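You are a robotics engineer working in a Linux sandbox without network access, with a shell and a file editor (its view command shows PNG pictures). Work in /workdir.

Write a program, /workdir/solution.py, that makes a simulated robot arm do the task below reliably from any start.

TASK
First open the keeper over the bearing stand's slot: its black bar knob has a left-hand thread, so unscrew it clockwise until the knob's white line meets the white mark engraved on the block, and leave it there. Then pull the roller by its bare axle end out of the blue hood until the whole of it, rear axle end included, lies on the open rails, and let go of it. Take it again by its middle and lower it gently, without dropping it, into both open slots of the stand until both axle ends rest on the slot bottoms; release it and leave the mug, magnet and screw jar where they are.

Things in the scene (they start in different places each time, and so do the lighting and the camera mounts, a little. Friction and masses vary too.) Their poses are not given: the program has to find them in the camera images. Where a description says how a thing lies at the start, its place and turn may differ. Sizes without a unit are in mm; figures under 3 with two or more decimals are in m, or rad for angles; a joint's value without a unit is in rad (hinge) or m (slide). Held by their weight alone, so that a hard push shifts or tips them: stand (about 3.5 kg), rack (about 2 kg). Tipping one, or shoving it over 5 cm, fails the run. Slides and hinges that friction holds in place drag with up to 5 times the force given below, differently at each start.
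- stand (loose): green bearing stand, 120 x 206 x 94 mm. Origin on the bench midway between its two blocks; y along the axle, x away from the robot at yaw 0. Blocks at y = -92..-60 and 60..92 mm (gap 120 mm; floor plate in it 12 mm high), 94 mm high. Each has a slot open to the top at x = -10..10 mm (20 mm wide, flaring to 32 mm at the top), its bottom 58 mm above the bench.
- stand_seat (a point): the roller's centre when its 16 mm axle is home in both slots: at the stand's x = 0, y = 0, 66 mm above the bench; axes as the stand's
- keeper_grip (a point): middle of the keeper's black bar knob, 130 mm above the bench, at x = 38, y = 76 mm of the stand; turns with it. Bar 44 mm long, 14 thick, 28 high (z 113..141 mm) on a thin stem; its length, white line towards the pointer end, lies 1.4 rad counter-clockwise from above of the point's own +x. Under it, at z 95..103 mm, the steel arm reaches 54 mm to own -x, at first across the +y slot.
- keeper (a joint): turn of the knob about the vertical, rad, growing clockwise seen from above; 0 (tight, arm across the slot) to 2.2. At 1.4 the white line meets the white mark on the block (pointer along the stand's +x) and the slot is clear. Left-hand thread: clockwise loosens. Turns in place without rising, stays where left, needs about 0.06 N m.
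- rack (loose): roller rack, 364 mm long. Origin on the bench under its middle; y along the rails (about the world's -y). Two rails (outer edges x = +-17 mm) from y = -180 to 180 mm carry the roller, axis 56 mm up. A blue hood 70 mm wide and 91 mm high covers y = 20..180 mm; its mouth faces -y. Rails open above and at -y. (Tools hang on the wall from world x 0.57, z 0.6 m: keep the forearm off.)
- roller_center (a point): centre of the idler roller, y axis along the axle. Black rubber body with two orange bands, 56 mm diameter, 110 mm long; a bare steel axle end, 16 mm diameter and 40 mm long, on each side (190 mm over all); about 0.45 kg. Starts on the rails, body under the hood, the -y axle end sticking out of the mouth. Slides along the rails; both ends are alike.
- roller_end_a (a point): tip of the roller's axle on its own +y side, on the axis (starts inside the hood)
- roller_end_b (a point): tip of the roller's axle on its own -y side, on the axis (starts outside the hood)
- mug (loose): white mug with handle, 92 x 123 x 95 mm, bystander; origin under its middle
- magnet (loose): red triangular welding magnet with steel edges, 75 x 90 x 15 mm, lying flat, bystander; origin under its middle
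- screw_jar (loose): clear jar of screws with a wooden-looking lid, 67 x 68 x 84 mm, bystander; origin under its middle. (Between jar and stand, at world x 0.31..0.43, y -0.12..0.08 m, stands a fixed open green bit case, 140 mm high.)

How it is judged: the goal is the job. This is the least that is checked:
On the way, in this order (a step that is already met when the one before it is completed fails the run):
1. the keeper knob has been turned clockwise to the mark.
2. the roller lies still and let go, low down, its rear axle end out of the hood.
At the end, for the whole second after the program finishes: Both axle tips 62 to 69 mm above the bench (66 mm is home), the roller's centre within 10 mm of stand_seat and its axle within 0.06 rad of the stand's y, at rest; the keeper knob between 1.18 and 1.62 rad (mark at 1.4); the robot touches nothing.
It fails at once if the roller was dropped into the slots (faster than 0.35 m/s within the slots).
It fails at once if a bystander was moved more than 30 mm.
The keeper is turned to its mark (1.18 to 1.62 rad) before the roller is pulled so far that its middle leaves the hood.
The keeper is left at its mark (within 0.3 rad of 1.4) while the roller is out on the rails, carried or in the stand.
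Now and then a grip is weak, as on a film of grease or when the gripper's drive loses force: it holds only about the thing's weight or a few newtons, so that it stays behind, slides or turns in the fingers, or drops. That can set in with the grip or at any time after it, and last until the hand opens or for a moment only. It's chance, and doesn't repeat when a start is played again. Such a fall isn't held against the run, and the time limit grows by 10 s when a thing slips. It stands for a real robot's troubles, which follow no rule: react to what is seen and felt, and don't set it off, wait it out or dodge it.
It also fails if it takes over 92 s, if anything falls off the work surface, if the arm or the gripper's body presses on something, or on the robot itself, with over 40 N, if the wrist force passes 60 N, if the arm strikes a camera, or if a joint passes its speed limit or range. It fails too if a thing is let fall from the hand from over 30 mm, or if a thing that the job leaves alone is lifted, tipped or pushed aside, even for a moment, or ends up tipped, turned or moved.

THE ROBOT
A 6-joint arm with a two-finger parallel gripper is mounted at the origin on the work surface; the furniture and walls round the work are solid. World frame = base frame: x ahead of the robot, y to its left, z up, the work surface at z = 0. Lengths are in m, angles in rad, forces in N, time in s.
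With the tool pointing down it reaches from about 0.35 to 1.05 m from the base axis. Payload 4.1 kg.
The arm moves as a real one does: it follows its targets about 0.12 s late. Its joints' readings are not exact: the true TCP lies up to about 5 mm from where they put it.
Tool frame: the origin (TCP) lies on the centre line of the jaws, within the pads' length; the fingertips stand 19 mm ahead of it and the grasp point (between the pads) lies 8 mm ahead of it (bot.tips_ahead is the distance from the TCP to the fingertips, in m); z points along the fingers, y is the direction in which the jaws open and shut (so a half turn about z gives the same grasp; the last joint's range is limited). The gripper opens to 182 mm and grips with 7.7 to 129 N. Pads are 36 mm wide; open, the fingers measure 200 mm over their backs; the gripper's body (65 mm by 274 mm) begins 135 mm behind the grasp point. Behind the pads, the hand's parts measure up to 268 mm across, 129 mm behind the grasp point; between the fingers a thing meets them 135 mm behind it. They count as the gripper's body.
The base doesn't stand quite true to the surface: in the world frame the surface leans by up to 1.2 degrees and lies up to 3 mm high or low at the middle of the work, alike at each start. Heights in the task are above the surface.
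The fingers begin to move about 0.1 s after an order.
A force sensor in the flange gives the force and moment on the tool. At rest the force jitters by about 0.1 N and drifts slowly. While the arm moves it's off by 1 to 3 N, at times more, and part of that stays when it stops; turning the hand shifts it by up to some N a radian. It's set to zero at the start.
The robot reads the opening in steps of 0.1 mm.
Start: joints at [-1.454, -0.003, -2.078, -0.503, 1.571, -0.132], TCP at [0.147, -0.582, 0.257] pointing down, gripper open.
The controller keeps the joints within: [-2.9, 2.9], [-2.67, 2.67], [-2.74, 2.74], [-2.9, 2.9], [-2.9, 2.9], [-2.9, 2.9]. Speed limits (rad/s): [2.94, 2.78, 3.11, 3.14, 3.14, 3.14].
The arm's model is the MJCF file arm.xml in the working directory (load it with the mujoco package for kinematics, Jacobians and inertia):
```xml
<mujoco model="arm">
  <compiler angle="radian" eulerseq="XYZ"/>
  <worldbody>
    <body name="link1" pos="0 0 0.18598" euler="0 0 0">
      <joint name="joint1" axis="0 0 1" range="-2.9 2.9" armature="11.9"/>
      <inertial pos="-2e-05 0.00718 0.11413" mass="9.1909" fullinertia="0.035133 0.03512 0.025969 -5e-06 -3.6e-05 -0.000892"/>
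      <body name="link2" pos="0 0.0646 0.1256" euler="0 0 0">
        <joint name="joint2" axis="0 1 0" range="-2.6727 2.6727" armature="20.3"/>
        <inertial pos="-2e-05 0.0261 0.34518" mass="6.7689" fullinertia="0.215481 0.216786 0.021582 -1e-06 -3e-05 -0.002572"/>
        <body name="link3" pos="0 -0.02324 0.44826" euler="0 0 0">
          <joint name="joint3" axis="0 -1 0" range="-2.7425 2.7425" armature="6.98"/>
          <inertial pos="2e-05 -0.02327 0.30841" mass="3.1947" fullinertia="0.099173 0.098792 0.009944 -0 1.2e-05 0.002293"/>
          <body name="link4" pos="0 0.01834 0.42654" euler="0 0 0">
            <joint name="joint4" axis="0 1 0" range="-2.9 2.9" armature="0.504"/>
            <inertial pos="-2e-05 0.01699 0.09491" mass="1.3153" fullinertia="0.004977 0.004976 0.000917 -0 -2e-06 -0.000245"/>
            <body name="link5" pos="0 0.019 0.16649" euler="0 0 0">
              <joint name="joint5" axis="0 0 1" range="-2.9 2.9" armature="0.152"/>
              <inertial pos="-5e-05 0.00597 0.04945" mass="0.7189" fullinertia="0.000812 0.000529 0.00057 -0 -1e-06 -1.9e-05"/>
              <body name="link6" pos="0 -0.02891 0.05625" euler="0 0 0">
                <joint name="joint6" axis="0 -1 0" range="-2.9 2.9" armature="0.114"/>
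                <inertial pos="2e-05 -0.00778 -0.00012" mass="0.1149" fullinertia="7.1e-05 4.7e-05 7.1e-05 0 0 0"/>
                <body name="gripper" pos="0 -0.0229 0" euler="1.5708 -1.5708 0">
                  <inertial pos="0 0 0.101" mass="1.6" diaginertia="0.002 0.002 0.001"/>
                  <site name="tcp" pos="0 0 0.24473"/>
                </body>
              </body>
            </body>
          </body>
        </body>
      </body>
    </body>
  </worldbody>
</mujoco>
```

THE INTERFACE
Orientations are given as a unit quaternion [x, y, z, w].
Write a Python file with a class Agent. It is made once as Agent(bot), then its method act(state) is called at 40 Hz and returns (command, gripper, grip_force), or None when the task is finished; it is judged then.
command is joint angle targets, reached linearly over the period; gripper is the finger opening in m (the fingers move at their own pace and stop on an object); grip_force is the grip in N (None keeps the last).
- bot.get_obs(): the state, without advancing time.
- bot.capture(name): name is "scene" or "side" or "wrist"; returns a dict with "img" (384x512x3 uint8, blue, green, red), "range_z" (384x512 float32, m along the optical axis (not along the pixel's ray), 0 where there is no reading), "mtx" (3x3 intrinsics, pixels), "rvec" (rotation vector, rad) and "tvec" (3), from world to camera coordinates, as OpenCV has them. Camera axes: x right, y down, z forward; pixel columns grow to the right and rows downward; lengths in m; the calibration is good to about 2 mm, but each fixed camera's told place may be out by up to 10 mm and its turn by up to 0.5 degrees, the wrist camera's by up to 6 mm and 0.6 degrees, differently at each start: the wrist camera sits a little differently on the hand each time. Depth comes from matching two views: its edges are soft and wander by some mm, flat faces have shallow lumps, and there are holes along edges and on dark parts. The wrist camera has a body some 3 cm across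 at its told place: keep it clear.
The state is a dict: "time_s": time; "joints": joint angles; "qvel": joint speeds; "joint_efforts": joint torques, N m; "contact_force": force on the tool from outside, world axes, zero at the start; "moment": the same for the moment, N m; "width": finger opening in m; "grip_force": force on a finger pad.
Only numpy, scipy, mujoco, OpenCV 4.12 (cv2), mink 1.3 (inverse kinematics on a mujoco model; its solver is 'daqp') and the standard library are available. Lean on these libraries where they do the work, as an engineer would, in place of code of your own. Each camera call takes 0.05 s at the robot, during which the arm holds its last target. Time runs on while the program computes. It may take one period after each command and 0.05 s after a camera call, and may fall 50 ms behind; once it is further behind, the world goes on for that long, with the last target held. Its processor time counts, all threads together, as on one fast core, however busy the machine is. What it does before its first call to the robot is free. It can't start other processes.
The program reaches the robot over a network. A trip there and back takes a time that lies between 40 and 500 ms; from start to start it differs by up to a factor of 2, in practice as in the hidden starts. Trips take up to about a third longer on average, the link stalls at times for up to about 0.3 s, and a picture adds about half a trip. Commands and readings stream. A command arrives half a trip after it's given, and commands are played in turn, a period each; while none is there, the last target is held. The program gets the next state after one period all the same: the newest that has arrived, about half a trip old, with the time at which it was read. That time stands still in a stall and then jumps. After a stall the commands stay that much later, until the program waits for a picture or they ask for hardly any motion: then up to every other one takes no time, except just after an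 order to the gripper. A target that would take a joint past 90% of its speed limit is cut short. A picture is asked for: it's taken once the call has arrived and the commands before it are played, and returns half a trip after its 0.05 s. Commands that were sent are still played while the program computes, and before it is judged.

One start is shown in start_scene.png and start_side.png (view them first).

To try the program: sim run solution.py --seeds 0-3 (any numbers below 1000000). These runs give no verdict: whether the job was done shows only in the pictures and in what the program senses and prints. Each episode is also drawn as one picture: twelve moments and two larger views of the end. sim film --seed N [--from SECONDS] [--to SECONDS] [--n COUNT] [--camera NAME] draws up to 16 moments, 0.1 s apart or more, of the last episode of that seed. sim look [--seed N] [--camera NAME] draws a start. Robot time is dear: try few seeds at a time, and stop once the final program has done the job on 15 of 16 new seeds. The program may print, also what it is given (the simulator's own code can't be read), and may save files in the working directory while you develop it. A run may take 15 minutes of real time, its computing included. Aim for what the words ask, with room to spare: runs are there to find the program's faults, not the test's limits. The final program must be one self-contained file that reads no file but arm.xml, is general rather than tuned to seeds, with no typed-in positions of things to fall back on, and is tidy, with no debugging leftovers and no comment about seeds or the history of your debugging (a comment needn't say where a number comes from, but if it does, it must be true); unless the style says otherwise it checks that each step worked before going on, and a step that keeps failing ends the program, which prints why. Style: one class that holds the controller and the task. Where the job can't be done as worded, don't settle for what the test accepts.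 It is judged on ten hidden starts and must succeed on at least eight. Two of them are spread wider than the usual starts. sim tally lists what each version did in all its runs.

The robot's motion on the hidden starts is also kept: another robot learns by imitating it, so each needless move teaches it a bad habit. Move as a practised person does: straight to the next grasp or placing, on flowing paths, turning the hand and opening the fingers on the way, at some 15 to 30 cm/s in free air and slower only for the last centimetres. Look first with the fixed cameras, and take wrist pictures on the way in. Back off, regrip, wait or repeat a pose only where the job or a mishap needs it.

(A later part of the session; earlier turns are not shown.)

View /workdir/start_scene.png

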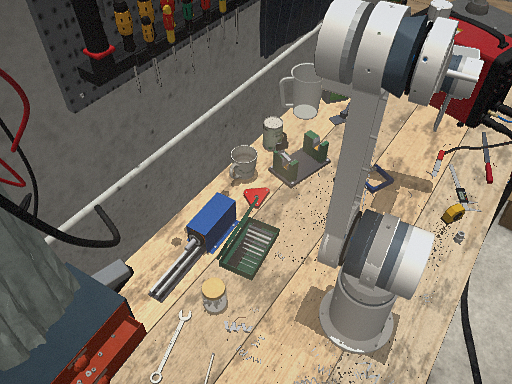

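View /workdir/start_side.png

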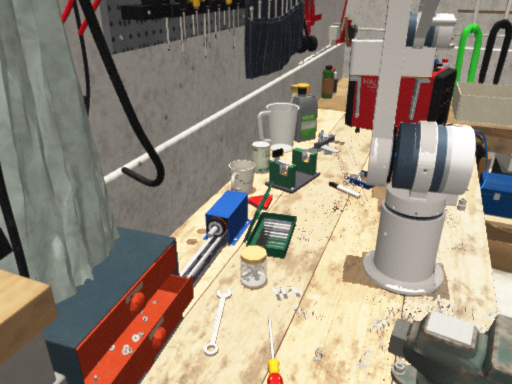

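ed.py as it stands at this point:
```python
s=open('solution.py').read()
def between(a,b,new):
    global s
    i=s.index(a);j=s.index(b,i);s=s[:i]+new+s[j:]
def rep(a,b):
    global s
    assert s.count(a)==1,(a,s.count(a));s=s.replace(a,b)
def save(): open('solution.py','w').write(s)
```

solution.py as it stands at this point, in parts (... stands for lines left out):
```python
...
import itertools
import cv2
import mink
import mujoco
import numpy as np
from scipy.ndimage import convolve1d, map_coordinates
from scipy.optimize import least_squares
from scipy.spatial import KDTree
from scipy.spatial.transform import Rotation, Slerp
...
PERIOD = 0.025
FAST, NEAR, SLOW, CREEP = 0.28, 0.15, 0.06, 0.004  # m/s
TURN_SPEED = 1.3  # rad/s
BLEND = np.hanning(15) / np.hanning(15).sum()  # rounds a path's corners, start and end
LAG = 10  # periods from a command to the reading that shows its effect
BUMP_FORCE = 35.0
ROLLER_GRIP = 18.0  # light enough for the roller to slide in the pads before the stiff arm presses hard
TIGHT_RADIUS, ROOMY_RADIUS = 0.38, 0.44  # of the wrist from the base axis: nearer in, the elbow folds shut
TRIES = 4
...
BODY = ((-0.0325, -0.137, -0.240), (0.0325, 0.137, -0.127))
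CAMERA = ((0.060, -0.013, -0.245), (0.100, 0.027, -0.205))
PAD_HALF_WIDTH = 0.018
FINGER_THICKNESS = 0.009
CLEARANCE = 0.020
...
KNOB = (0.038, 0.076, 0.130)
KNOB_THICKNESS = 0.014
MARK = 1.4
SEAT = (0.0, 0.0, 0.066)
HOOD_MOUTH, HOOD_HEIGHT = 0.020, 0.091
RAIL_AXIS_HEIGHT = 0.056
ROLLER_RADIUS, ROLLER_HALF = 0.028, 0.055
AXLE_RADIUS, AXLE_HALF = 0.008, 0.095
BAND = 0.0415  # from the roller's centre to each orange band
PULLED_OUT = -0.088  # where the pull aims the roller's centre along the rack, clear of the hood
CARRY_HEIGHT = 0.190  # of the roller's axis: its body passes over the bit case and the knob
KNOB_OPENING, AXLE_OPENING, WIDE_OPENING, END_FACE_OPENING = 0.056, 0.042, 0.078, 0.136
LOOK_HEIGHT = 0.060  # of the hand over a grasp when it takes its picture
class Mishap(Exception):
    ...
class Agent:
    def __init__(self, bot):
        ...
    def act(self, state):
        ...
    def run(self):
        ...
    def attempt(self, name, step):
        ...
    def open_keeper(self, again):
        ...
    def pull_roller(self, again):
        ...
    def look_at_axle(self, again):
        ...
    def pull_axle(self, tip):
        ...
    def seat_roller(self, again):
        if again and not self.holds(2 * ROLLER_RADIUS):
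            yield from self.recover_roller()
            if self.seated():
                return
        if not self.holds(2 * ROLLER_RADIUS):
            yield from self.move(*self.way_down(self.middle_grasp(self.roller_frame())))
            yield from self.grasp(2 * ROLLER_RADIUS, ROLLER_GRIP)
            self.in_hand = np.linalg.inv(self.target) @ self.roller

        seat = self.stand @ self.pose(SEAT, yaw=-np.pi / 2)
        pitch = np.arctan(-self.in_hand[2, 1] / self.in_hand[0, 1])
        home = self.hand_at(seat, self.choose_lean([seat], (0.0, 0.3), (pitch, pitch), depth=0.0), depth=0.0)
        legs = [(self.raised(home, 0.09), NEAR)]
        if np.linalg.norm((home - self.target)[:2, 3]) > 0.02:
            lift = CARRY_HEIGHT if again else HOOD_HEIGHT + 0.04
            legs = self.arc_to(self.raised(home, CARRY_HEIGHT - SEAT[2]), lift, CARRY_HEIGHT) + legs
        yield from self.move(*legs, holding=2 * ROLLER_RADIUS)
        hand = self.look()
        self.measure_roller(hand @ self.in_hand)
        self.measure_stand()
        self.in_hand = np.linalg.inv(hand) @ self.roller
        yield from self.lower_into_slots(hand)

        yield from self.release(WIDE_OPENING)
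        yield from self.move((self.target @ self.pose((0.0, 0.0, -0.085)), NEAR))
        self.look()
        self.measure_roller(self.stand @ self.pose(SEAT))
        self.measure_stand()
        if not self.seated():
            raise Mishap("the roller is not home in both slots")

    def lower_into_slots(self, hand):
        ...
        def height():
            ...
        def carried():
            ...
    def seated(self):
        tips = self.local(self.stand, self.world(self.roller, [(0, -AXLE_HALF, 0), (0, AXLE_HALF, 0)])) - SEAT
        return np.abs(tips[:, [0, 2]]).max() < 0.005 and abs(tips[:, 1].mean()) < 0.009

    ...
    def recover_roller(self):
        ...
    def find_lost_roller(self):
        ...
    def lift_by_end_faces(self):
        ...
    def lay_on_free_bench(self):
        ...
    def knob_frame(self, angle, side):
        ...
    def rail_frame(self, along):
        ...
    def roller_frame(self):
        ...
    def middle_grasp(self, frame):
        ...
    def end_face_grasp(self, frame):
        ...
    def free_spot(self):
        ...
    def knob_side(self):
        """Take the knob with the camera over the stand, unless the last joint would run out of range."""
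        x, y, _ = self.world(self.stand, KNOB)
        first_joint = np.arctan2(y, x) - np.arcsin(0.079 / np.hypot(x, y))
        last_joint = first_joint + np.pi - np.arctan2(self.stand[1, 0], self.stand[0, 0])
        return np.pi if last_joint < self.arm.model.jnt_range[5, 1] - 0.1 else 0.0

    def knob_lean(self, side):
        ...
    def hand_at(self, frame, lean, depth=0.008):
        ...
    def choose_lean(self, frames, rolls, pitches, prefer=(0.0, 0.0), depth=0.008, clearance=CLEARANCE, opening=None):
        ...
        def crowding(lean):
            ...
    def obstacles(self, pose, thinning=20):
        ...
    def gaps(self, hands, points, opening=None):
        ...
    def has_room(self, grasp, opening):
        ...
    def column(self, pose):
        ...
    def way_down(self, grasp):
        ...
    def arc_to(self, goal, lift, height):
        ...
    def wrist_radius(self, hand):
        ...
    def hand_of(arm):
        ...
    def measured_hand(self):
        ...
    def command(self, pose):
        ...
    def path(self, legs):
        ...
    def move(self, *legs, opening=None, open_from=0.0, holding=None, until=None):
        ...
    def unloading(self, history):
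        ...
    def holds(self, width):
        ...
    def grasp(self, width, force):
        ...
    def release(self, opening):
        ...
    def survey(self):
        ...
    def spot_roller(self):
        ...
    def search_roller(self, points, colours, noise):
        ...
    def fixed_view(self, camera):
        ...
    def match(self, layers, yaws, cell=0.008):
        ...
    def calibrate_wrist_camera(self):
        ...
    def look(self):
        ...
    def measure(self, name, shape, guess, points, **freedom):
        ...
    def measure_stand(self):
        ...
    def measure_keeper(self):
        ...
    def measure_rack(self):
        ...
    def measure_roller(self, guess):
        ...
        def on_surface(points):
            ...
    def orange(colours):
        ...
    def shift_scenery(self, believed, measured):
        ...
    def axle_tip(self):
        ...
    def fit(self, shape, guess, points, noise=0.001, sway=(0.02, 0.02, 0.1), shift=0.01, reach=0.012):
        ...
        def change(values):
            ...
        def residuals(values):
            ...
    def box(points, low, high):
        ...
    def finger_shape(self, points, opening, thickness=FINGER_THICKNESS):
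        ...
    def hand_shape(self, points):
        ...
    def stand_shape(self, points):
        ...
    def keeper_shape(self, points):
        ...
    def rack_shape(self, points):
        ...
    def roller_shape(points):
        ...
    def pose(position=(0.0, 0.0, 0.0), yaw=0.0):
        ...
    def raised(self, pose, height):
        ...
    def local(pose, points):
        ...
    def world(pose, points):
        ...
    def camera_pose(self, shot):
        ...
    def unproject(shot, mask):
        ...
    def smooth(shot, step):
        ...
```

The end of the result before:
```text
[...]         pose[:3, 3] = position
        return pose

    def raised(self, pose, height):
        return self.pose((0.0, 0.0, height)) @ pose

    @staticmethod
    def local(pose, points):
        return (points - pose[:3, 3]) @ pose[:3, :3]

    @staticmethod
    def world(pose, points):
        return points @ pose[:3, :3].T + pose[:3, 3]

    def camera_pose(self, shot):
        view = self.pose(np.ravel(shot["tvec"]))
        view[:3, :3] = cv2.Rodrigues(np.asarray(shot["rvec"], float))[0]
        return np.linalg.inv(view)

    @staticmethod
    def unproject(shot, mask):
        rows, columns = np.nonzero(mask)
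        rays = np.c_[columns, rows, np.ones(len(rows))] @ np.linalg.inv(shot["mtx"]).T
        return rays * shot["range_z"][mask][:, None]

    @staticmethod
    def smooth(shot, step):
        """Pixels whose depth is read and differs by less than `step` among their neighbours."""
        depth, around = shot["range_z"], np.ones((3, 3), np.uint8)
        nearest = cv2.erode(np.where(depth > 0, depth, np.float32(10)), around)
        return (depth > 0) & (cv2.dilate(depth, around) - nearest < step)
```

```bash
cd /workdir; python - <<'E'
from ed import *
rep("[seat], (0.0, 0.3), (pitch","[seat], (-0.3, 0.3), (pitch")
rep("np.abs(tips[:, [0, 2]]).max() < 0.005 and","(np.abs(tips[:, [0, 2]]) < (0.005, 0.003)).all() and")
rep("        first_joint = np.arctan2(y, x) - np.arcsin(0.079 / np.hypot(x, y))","        first_joint = np.arctan2(y, x) - np.arcsin(0.079 / np.hypot(x, y))  # the links are offset 79 mm sideways")
save()
E
sim run solution.py --seeds 200-215 | grep -v printed | sed 's/(forces.*limit)//' > fin.txt; cat fin.txt | grep -v drawn; python - <<'E'
import cv2,numpy as np,re
F=re.findall(r'picture: (\S+)',open('/workdir/fin.txt').read());print(F[0])
T=[]
for f in F:
    im=cv2.imread(f);w=im[675:1045,100:500];s=im[675+130:675+380,600+180:600+450]
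    T.append(np.hstack([cv2.resize(w,(324,300)),cv2.resize(s,(324,300))]))
T+=[T[0]*0]*2
cv2.imwrite('/workdir/o1.png',np.vstack([np.hstack(T[i:i+3]) for i in range(0,18,3)]))
E
```

View /workdir/o1.png

```text
seed 200: ran (21.09 s, 0.19 s of it while the program computed)
  peaks : {'wrist_N': 14.72, 'joint_speed': 0.44}
    Done: the roller rests in both slots.
seed 201: ran (21.52 s, 0.24 s of it while the program computed)
  peaks : {'wrist_N': 26.9, 'joint_speed': 0.41}
    Done: the roller rests in both slots.
seed 202: ran (21.61 s, 0.21 s of it while the program computed)
  peaks : {'wrist_N': 13.65, 'joint_speed': 0.41}
    Done: the roller rests in both slots.
seed 203: ran (21.78 s, 0.17 s of it while the program computed)
  peaks : {'wrist_N': 14.63, 'joint_speed': 0.41}
    Done: the roller rests in both slots.
seed 204: ran (21.17 s, 0.12 s of it while the program computed)
  peaks : {'wrist_N': 25.3, 'joint_speed': 0.41}
    Done: the roller rests in both slots.
seed 205: ran (21.53 s, 0.21 s of it while the program computed)
  peaks : {'wrist_N': 20.0, 'joint_speed': 0.41}
    Done: the roller rests in both slots.
seed 206: ran (21.05 s, 0.12 s of it while the program computed)
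  peaks : {'wrist_N': 33.55, 'joint_speed': 0.41}
    Done: the roller rests in both slots.
seed 207: ran (21.43 s, 0.18 s of it while the program computed)
  peaks : {'wrist_N': 12.9, 'joint_speed': 0.53}
    Done: the roller rests in both slots.
seed 208: ran (21.9 s, 0.24 s of it while the program computed)
  peaks : {'wrist_N': 12.42, 'joint_speed': 0.43}
    Done: the roller rests in both slots.
seed 209: ran (21.47 s, 0.2 s of it while the program computed)
  peaks : {'wrist_N': 15.61, 'joint_speed': 0.43}
    Done: the roller rests in both slots.
seed 210: ran (21.81 s, 0.24 s of it while the program computed)
  peaks : {'wrist_N': 19.52, 'joint_speed': 0.41}
    Done: the roller rests in both slots.
seed 211: ran (21.35 s, 0.16 s of it while the program computed)
  peaks : {'wrist_N': 16.07, 'joint_speed': 0.43}
    Done: the roller rests in both slots.
seed 212: ran (21.8 s, 0.26 s of it while the program computed)
  peaks : {'wrist_N': 12.04, 'joint_speed': 0.41}
    Done: the roller rests in both slots.
seed 213: stopped at 9.45 s: the arm or the gripper's body pressed on something with over 40 N (gripper body/arm wrist3 on bit_case_c6) (9.45 s, 0.2 s of it while the program computed)
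  peaks : {'wrist_N': 48.35, 'joint_speed': 0.41}
seed 214: ran (22.21 s, 0.22 s of it while the program computed)
  peaks : {'wrist_N': 9.98, 'joint_speed': 0.42}
    Done: the roller rests in both slots.
seed 215: ran (21.17 s, 0.21 s of it while the program computed)
  peaks : {'wrist_N': 13.36, 'joint_speed': 0.41}
    Done: the roller rests in both slots.
16 run
/workdir/pics/film_74_200.png
```

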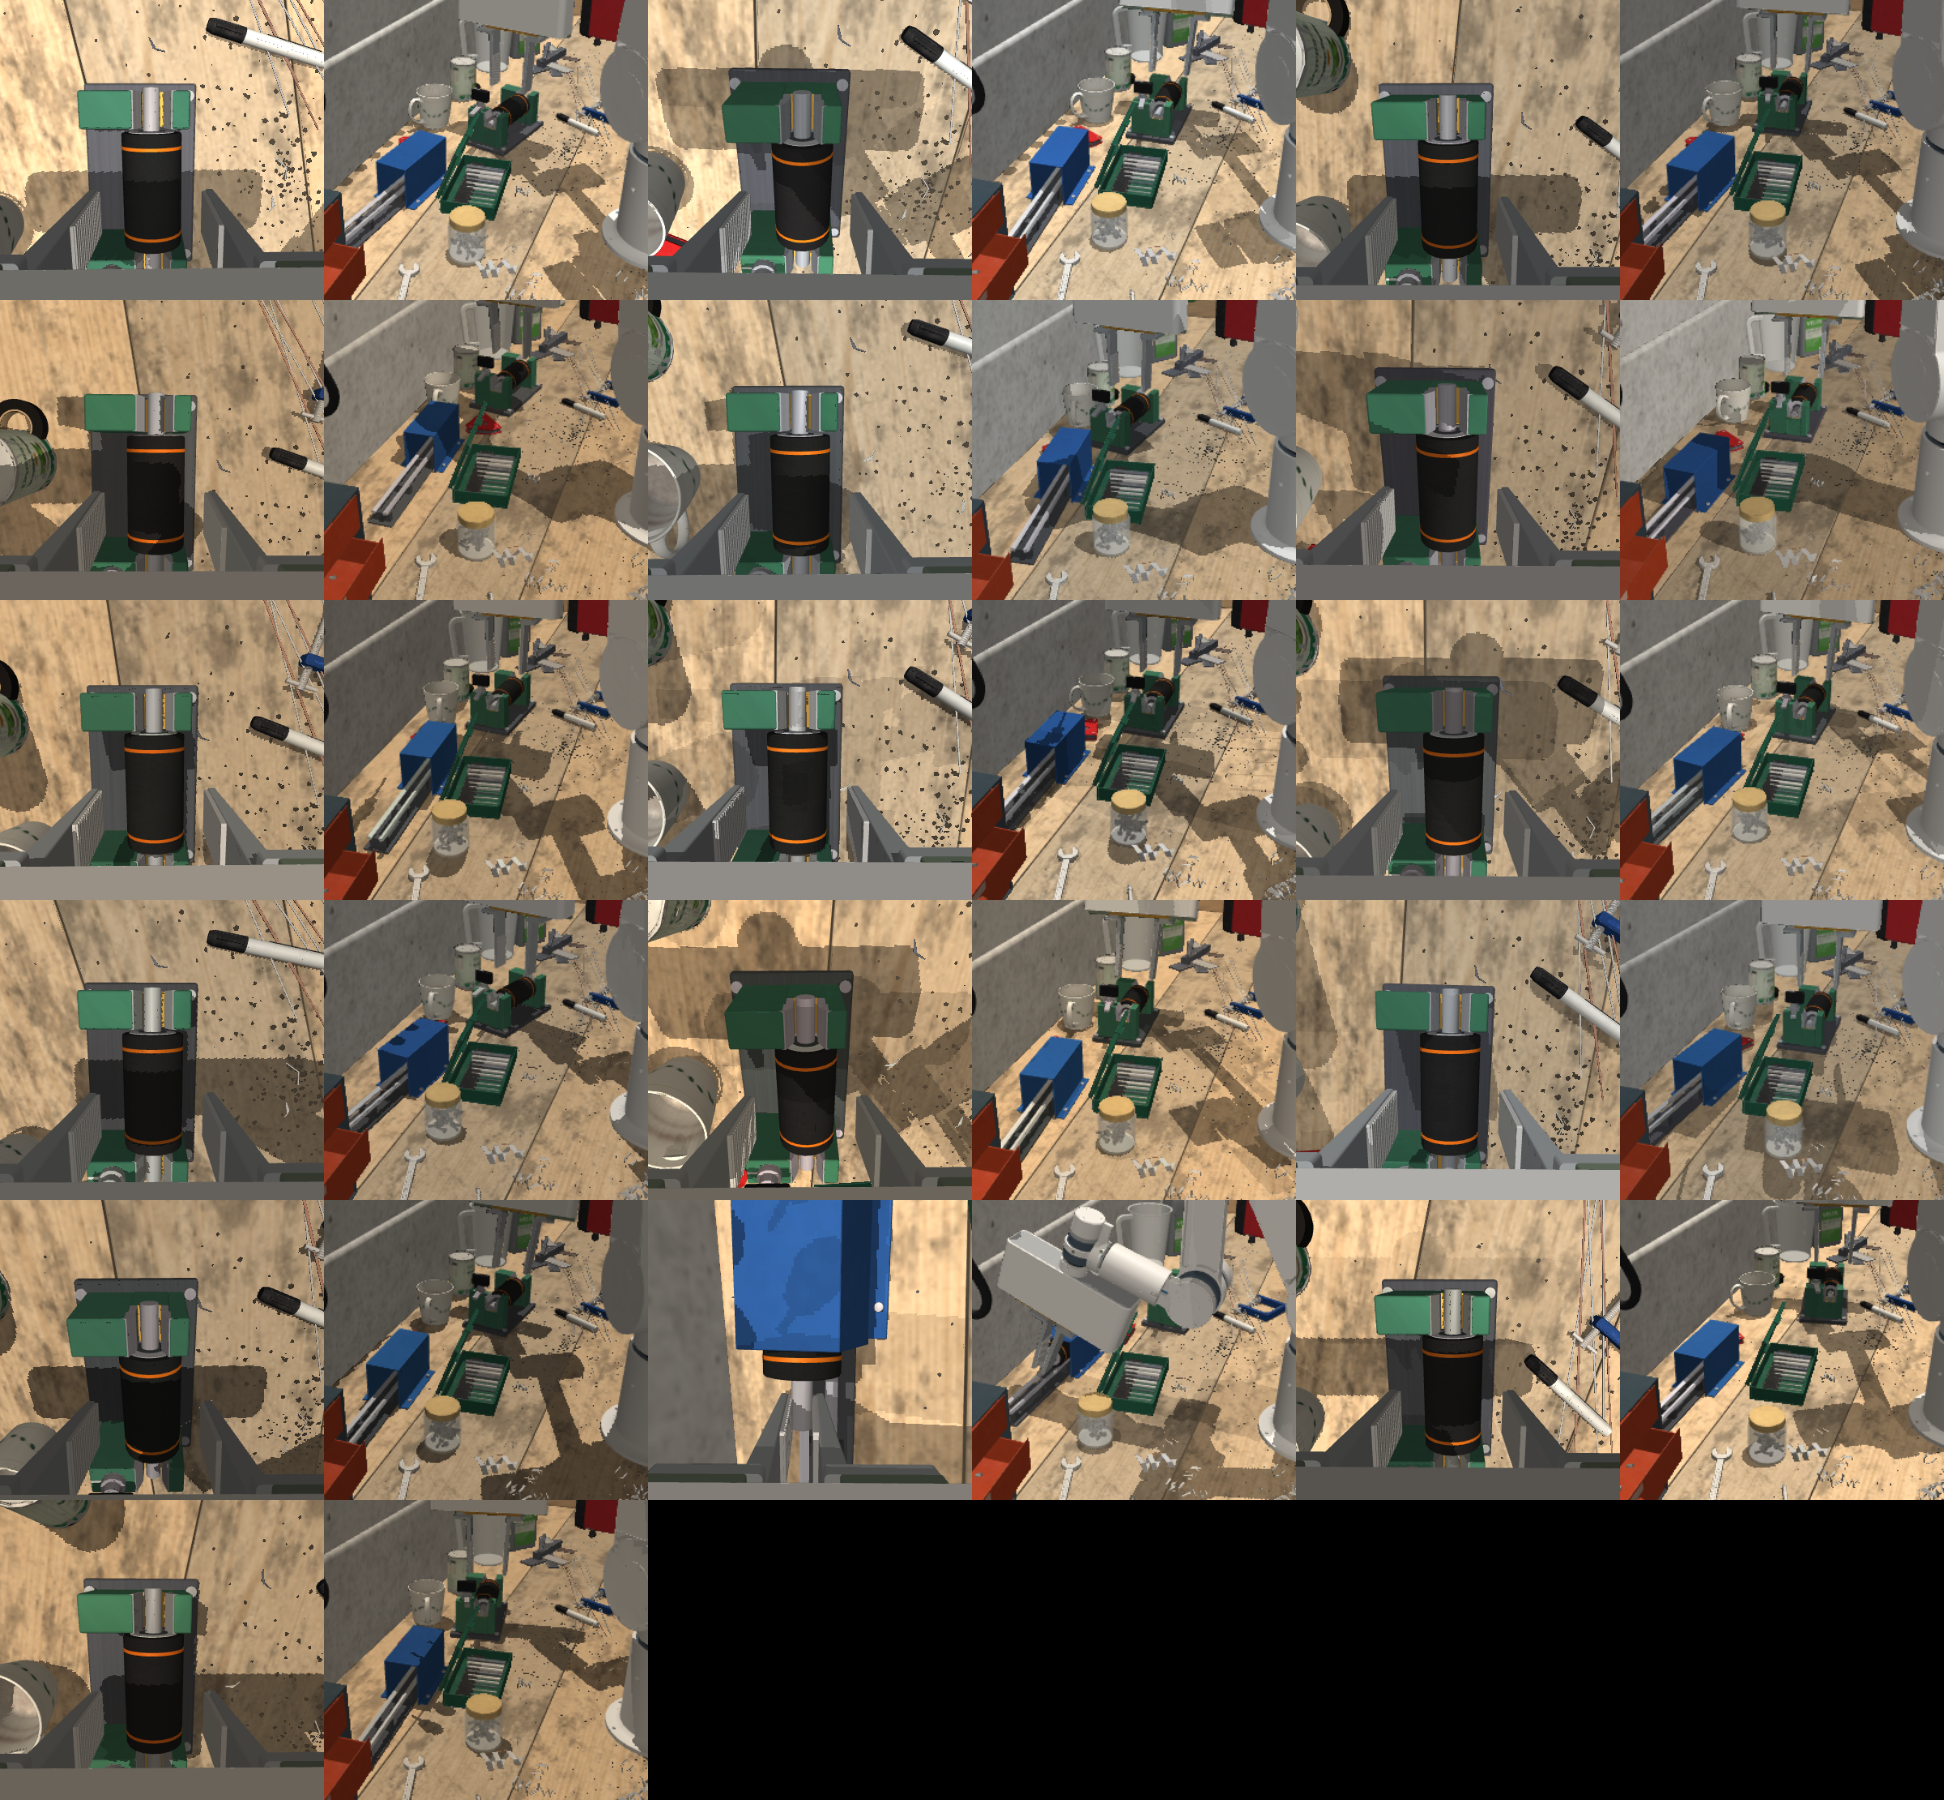

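```bash
cd /workdir; sim film --seed 213 --from 7.9 --to 9.45 --n 6 --camera side >/dev/null; cp $(ls -t pics/part* | head -1) /tmp/f.png; sim tally; mkdir -p scratch; for f in *.py *.sh o?.png p?.png fin.txt data __pycache__; do [ $f != solution.py ] && mv $f scratch/; done; ls; grep -n -i -E "seed|debug|pickle|open\(" solution.py
```

View /tmp/f.png

```text
versions 1-4: 16 runs
version 5, dev.py: 4 runs, on seeds 1-4; peak wrist force 18 N, highest fall 1 mm, largest shift of a thing to be left alone 0 mm
version 6, dev.py: 2 runs, on seeds 1,4; peak wrist force 26 N, highest fall 0 mm, largest shift of a thing to be left alone 0 mm
version 7, dev.py: 4 runs, on seeds 1,4,6-7; peak wrist force 14 N, highest fall 0 mm, largest shift of a thing to be left alone 0 mm
version 8, dev.py: 8 runs, on seeds 1,6,8-13; peak wrist force 30 N, highest fall 0 mm, largest shift of a thing to be left alone 0 mm
version 9, dev.py: 3 runs, on seeds 14-16; peak wrist force 62 N, highest fall 2 mm, largest shift of a thing to be left alone 0 mm
version 10, dev.py: 1 runs, on seeds 17; peak wrist force 81 N, highest fall 54 mm, largest shift of a thing to be left alone 0 mm
version 11, dev.py: 4 runs, on seeds 15,17-19; peak wrist force 87 N, highest fall 65 mm, largest shift of a thing to be left alone 5 mm
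version 12, dev.py: 4 runs, on seeds 15,17-18,20; peak wrist force 62 N, highest fall 62 mm, largest shift of a thing to be left alone 0 mm
version 13, dev.py: 3 runs, on seeds 15,18,20; peak wrist force 18 N, highest fall 54 mm, largest shift of a thing to be left alone 0 mm
version 14, dev.py: 1 runs, on seeds 15; peak wrist force 14 N, highest fall 60 mm, largest shift of a thing to be left alone 0 mm
version 15, dev.py: 8 runs, on seeds 100-107; peak wrist force 25 N, highest fall 0 mm, largest shift of a thing to be left alone 0 mm
version 16, solution.py as it stands: 16 runs, on seeds 200-215; peak wrist force 48 N, highest fall 1 mm, largest shift of a thing to be left alone 0 mm
arm.xml
pics
scratch
solution.py
start_scene.png
start_side.png
mv: cannot stat '__pycache__': No such file or directory
```

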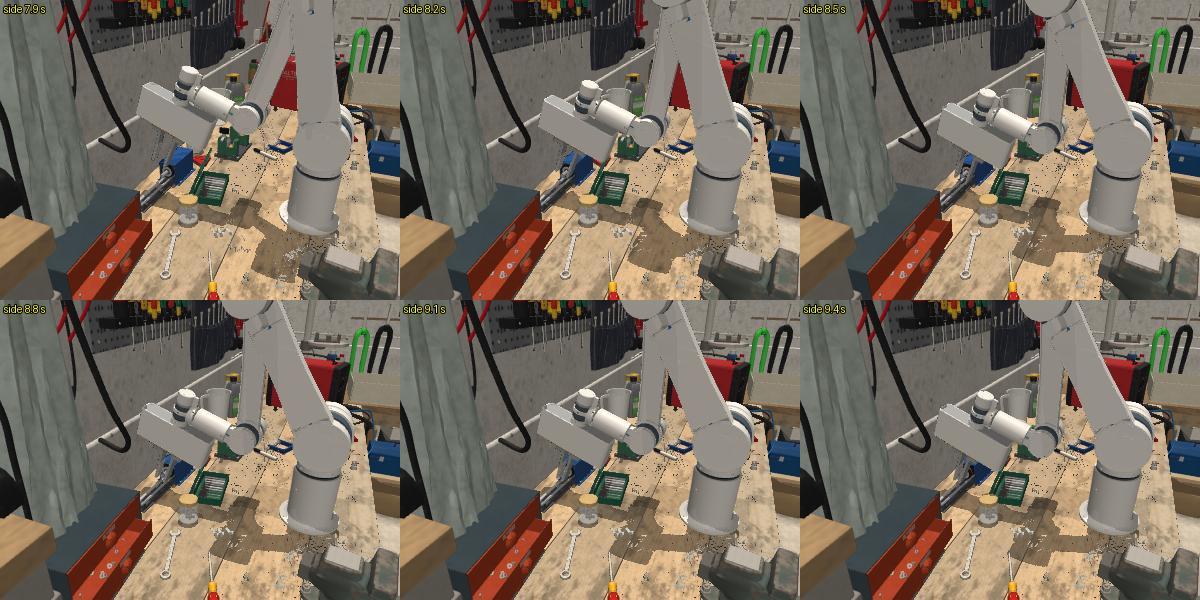

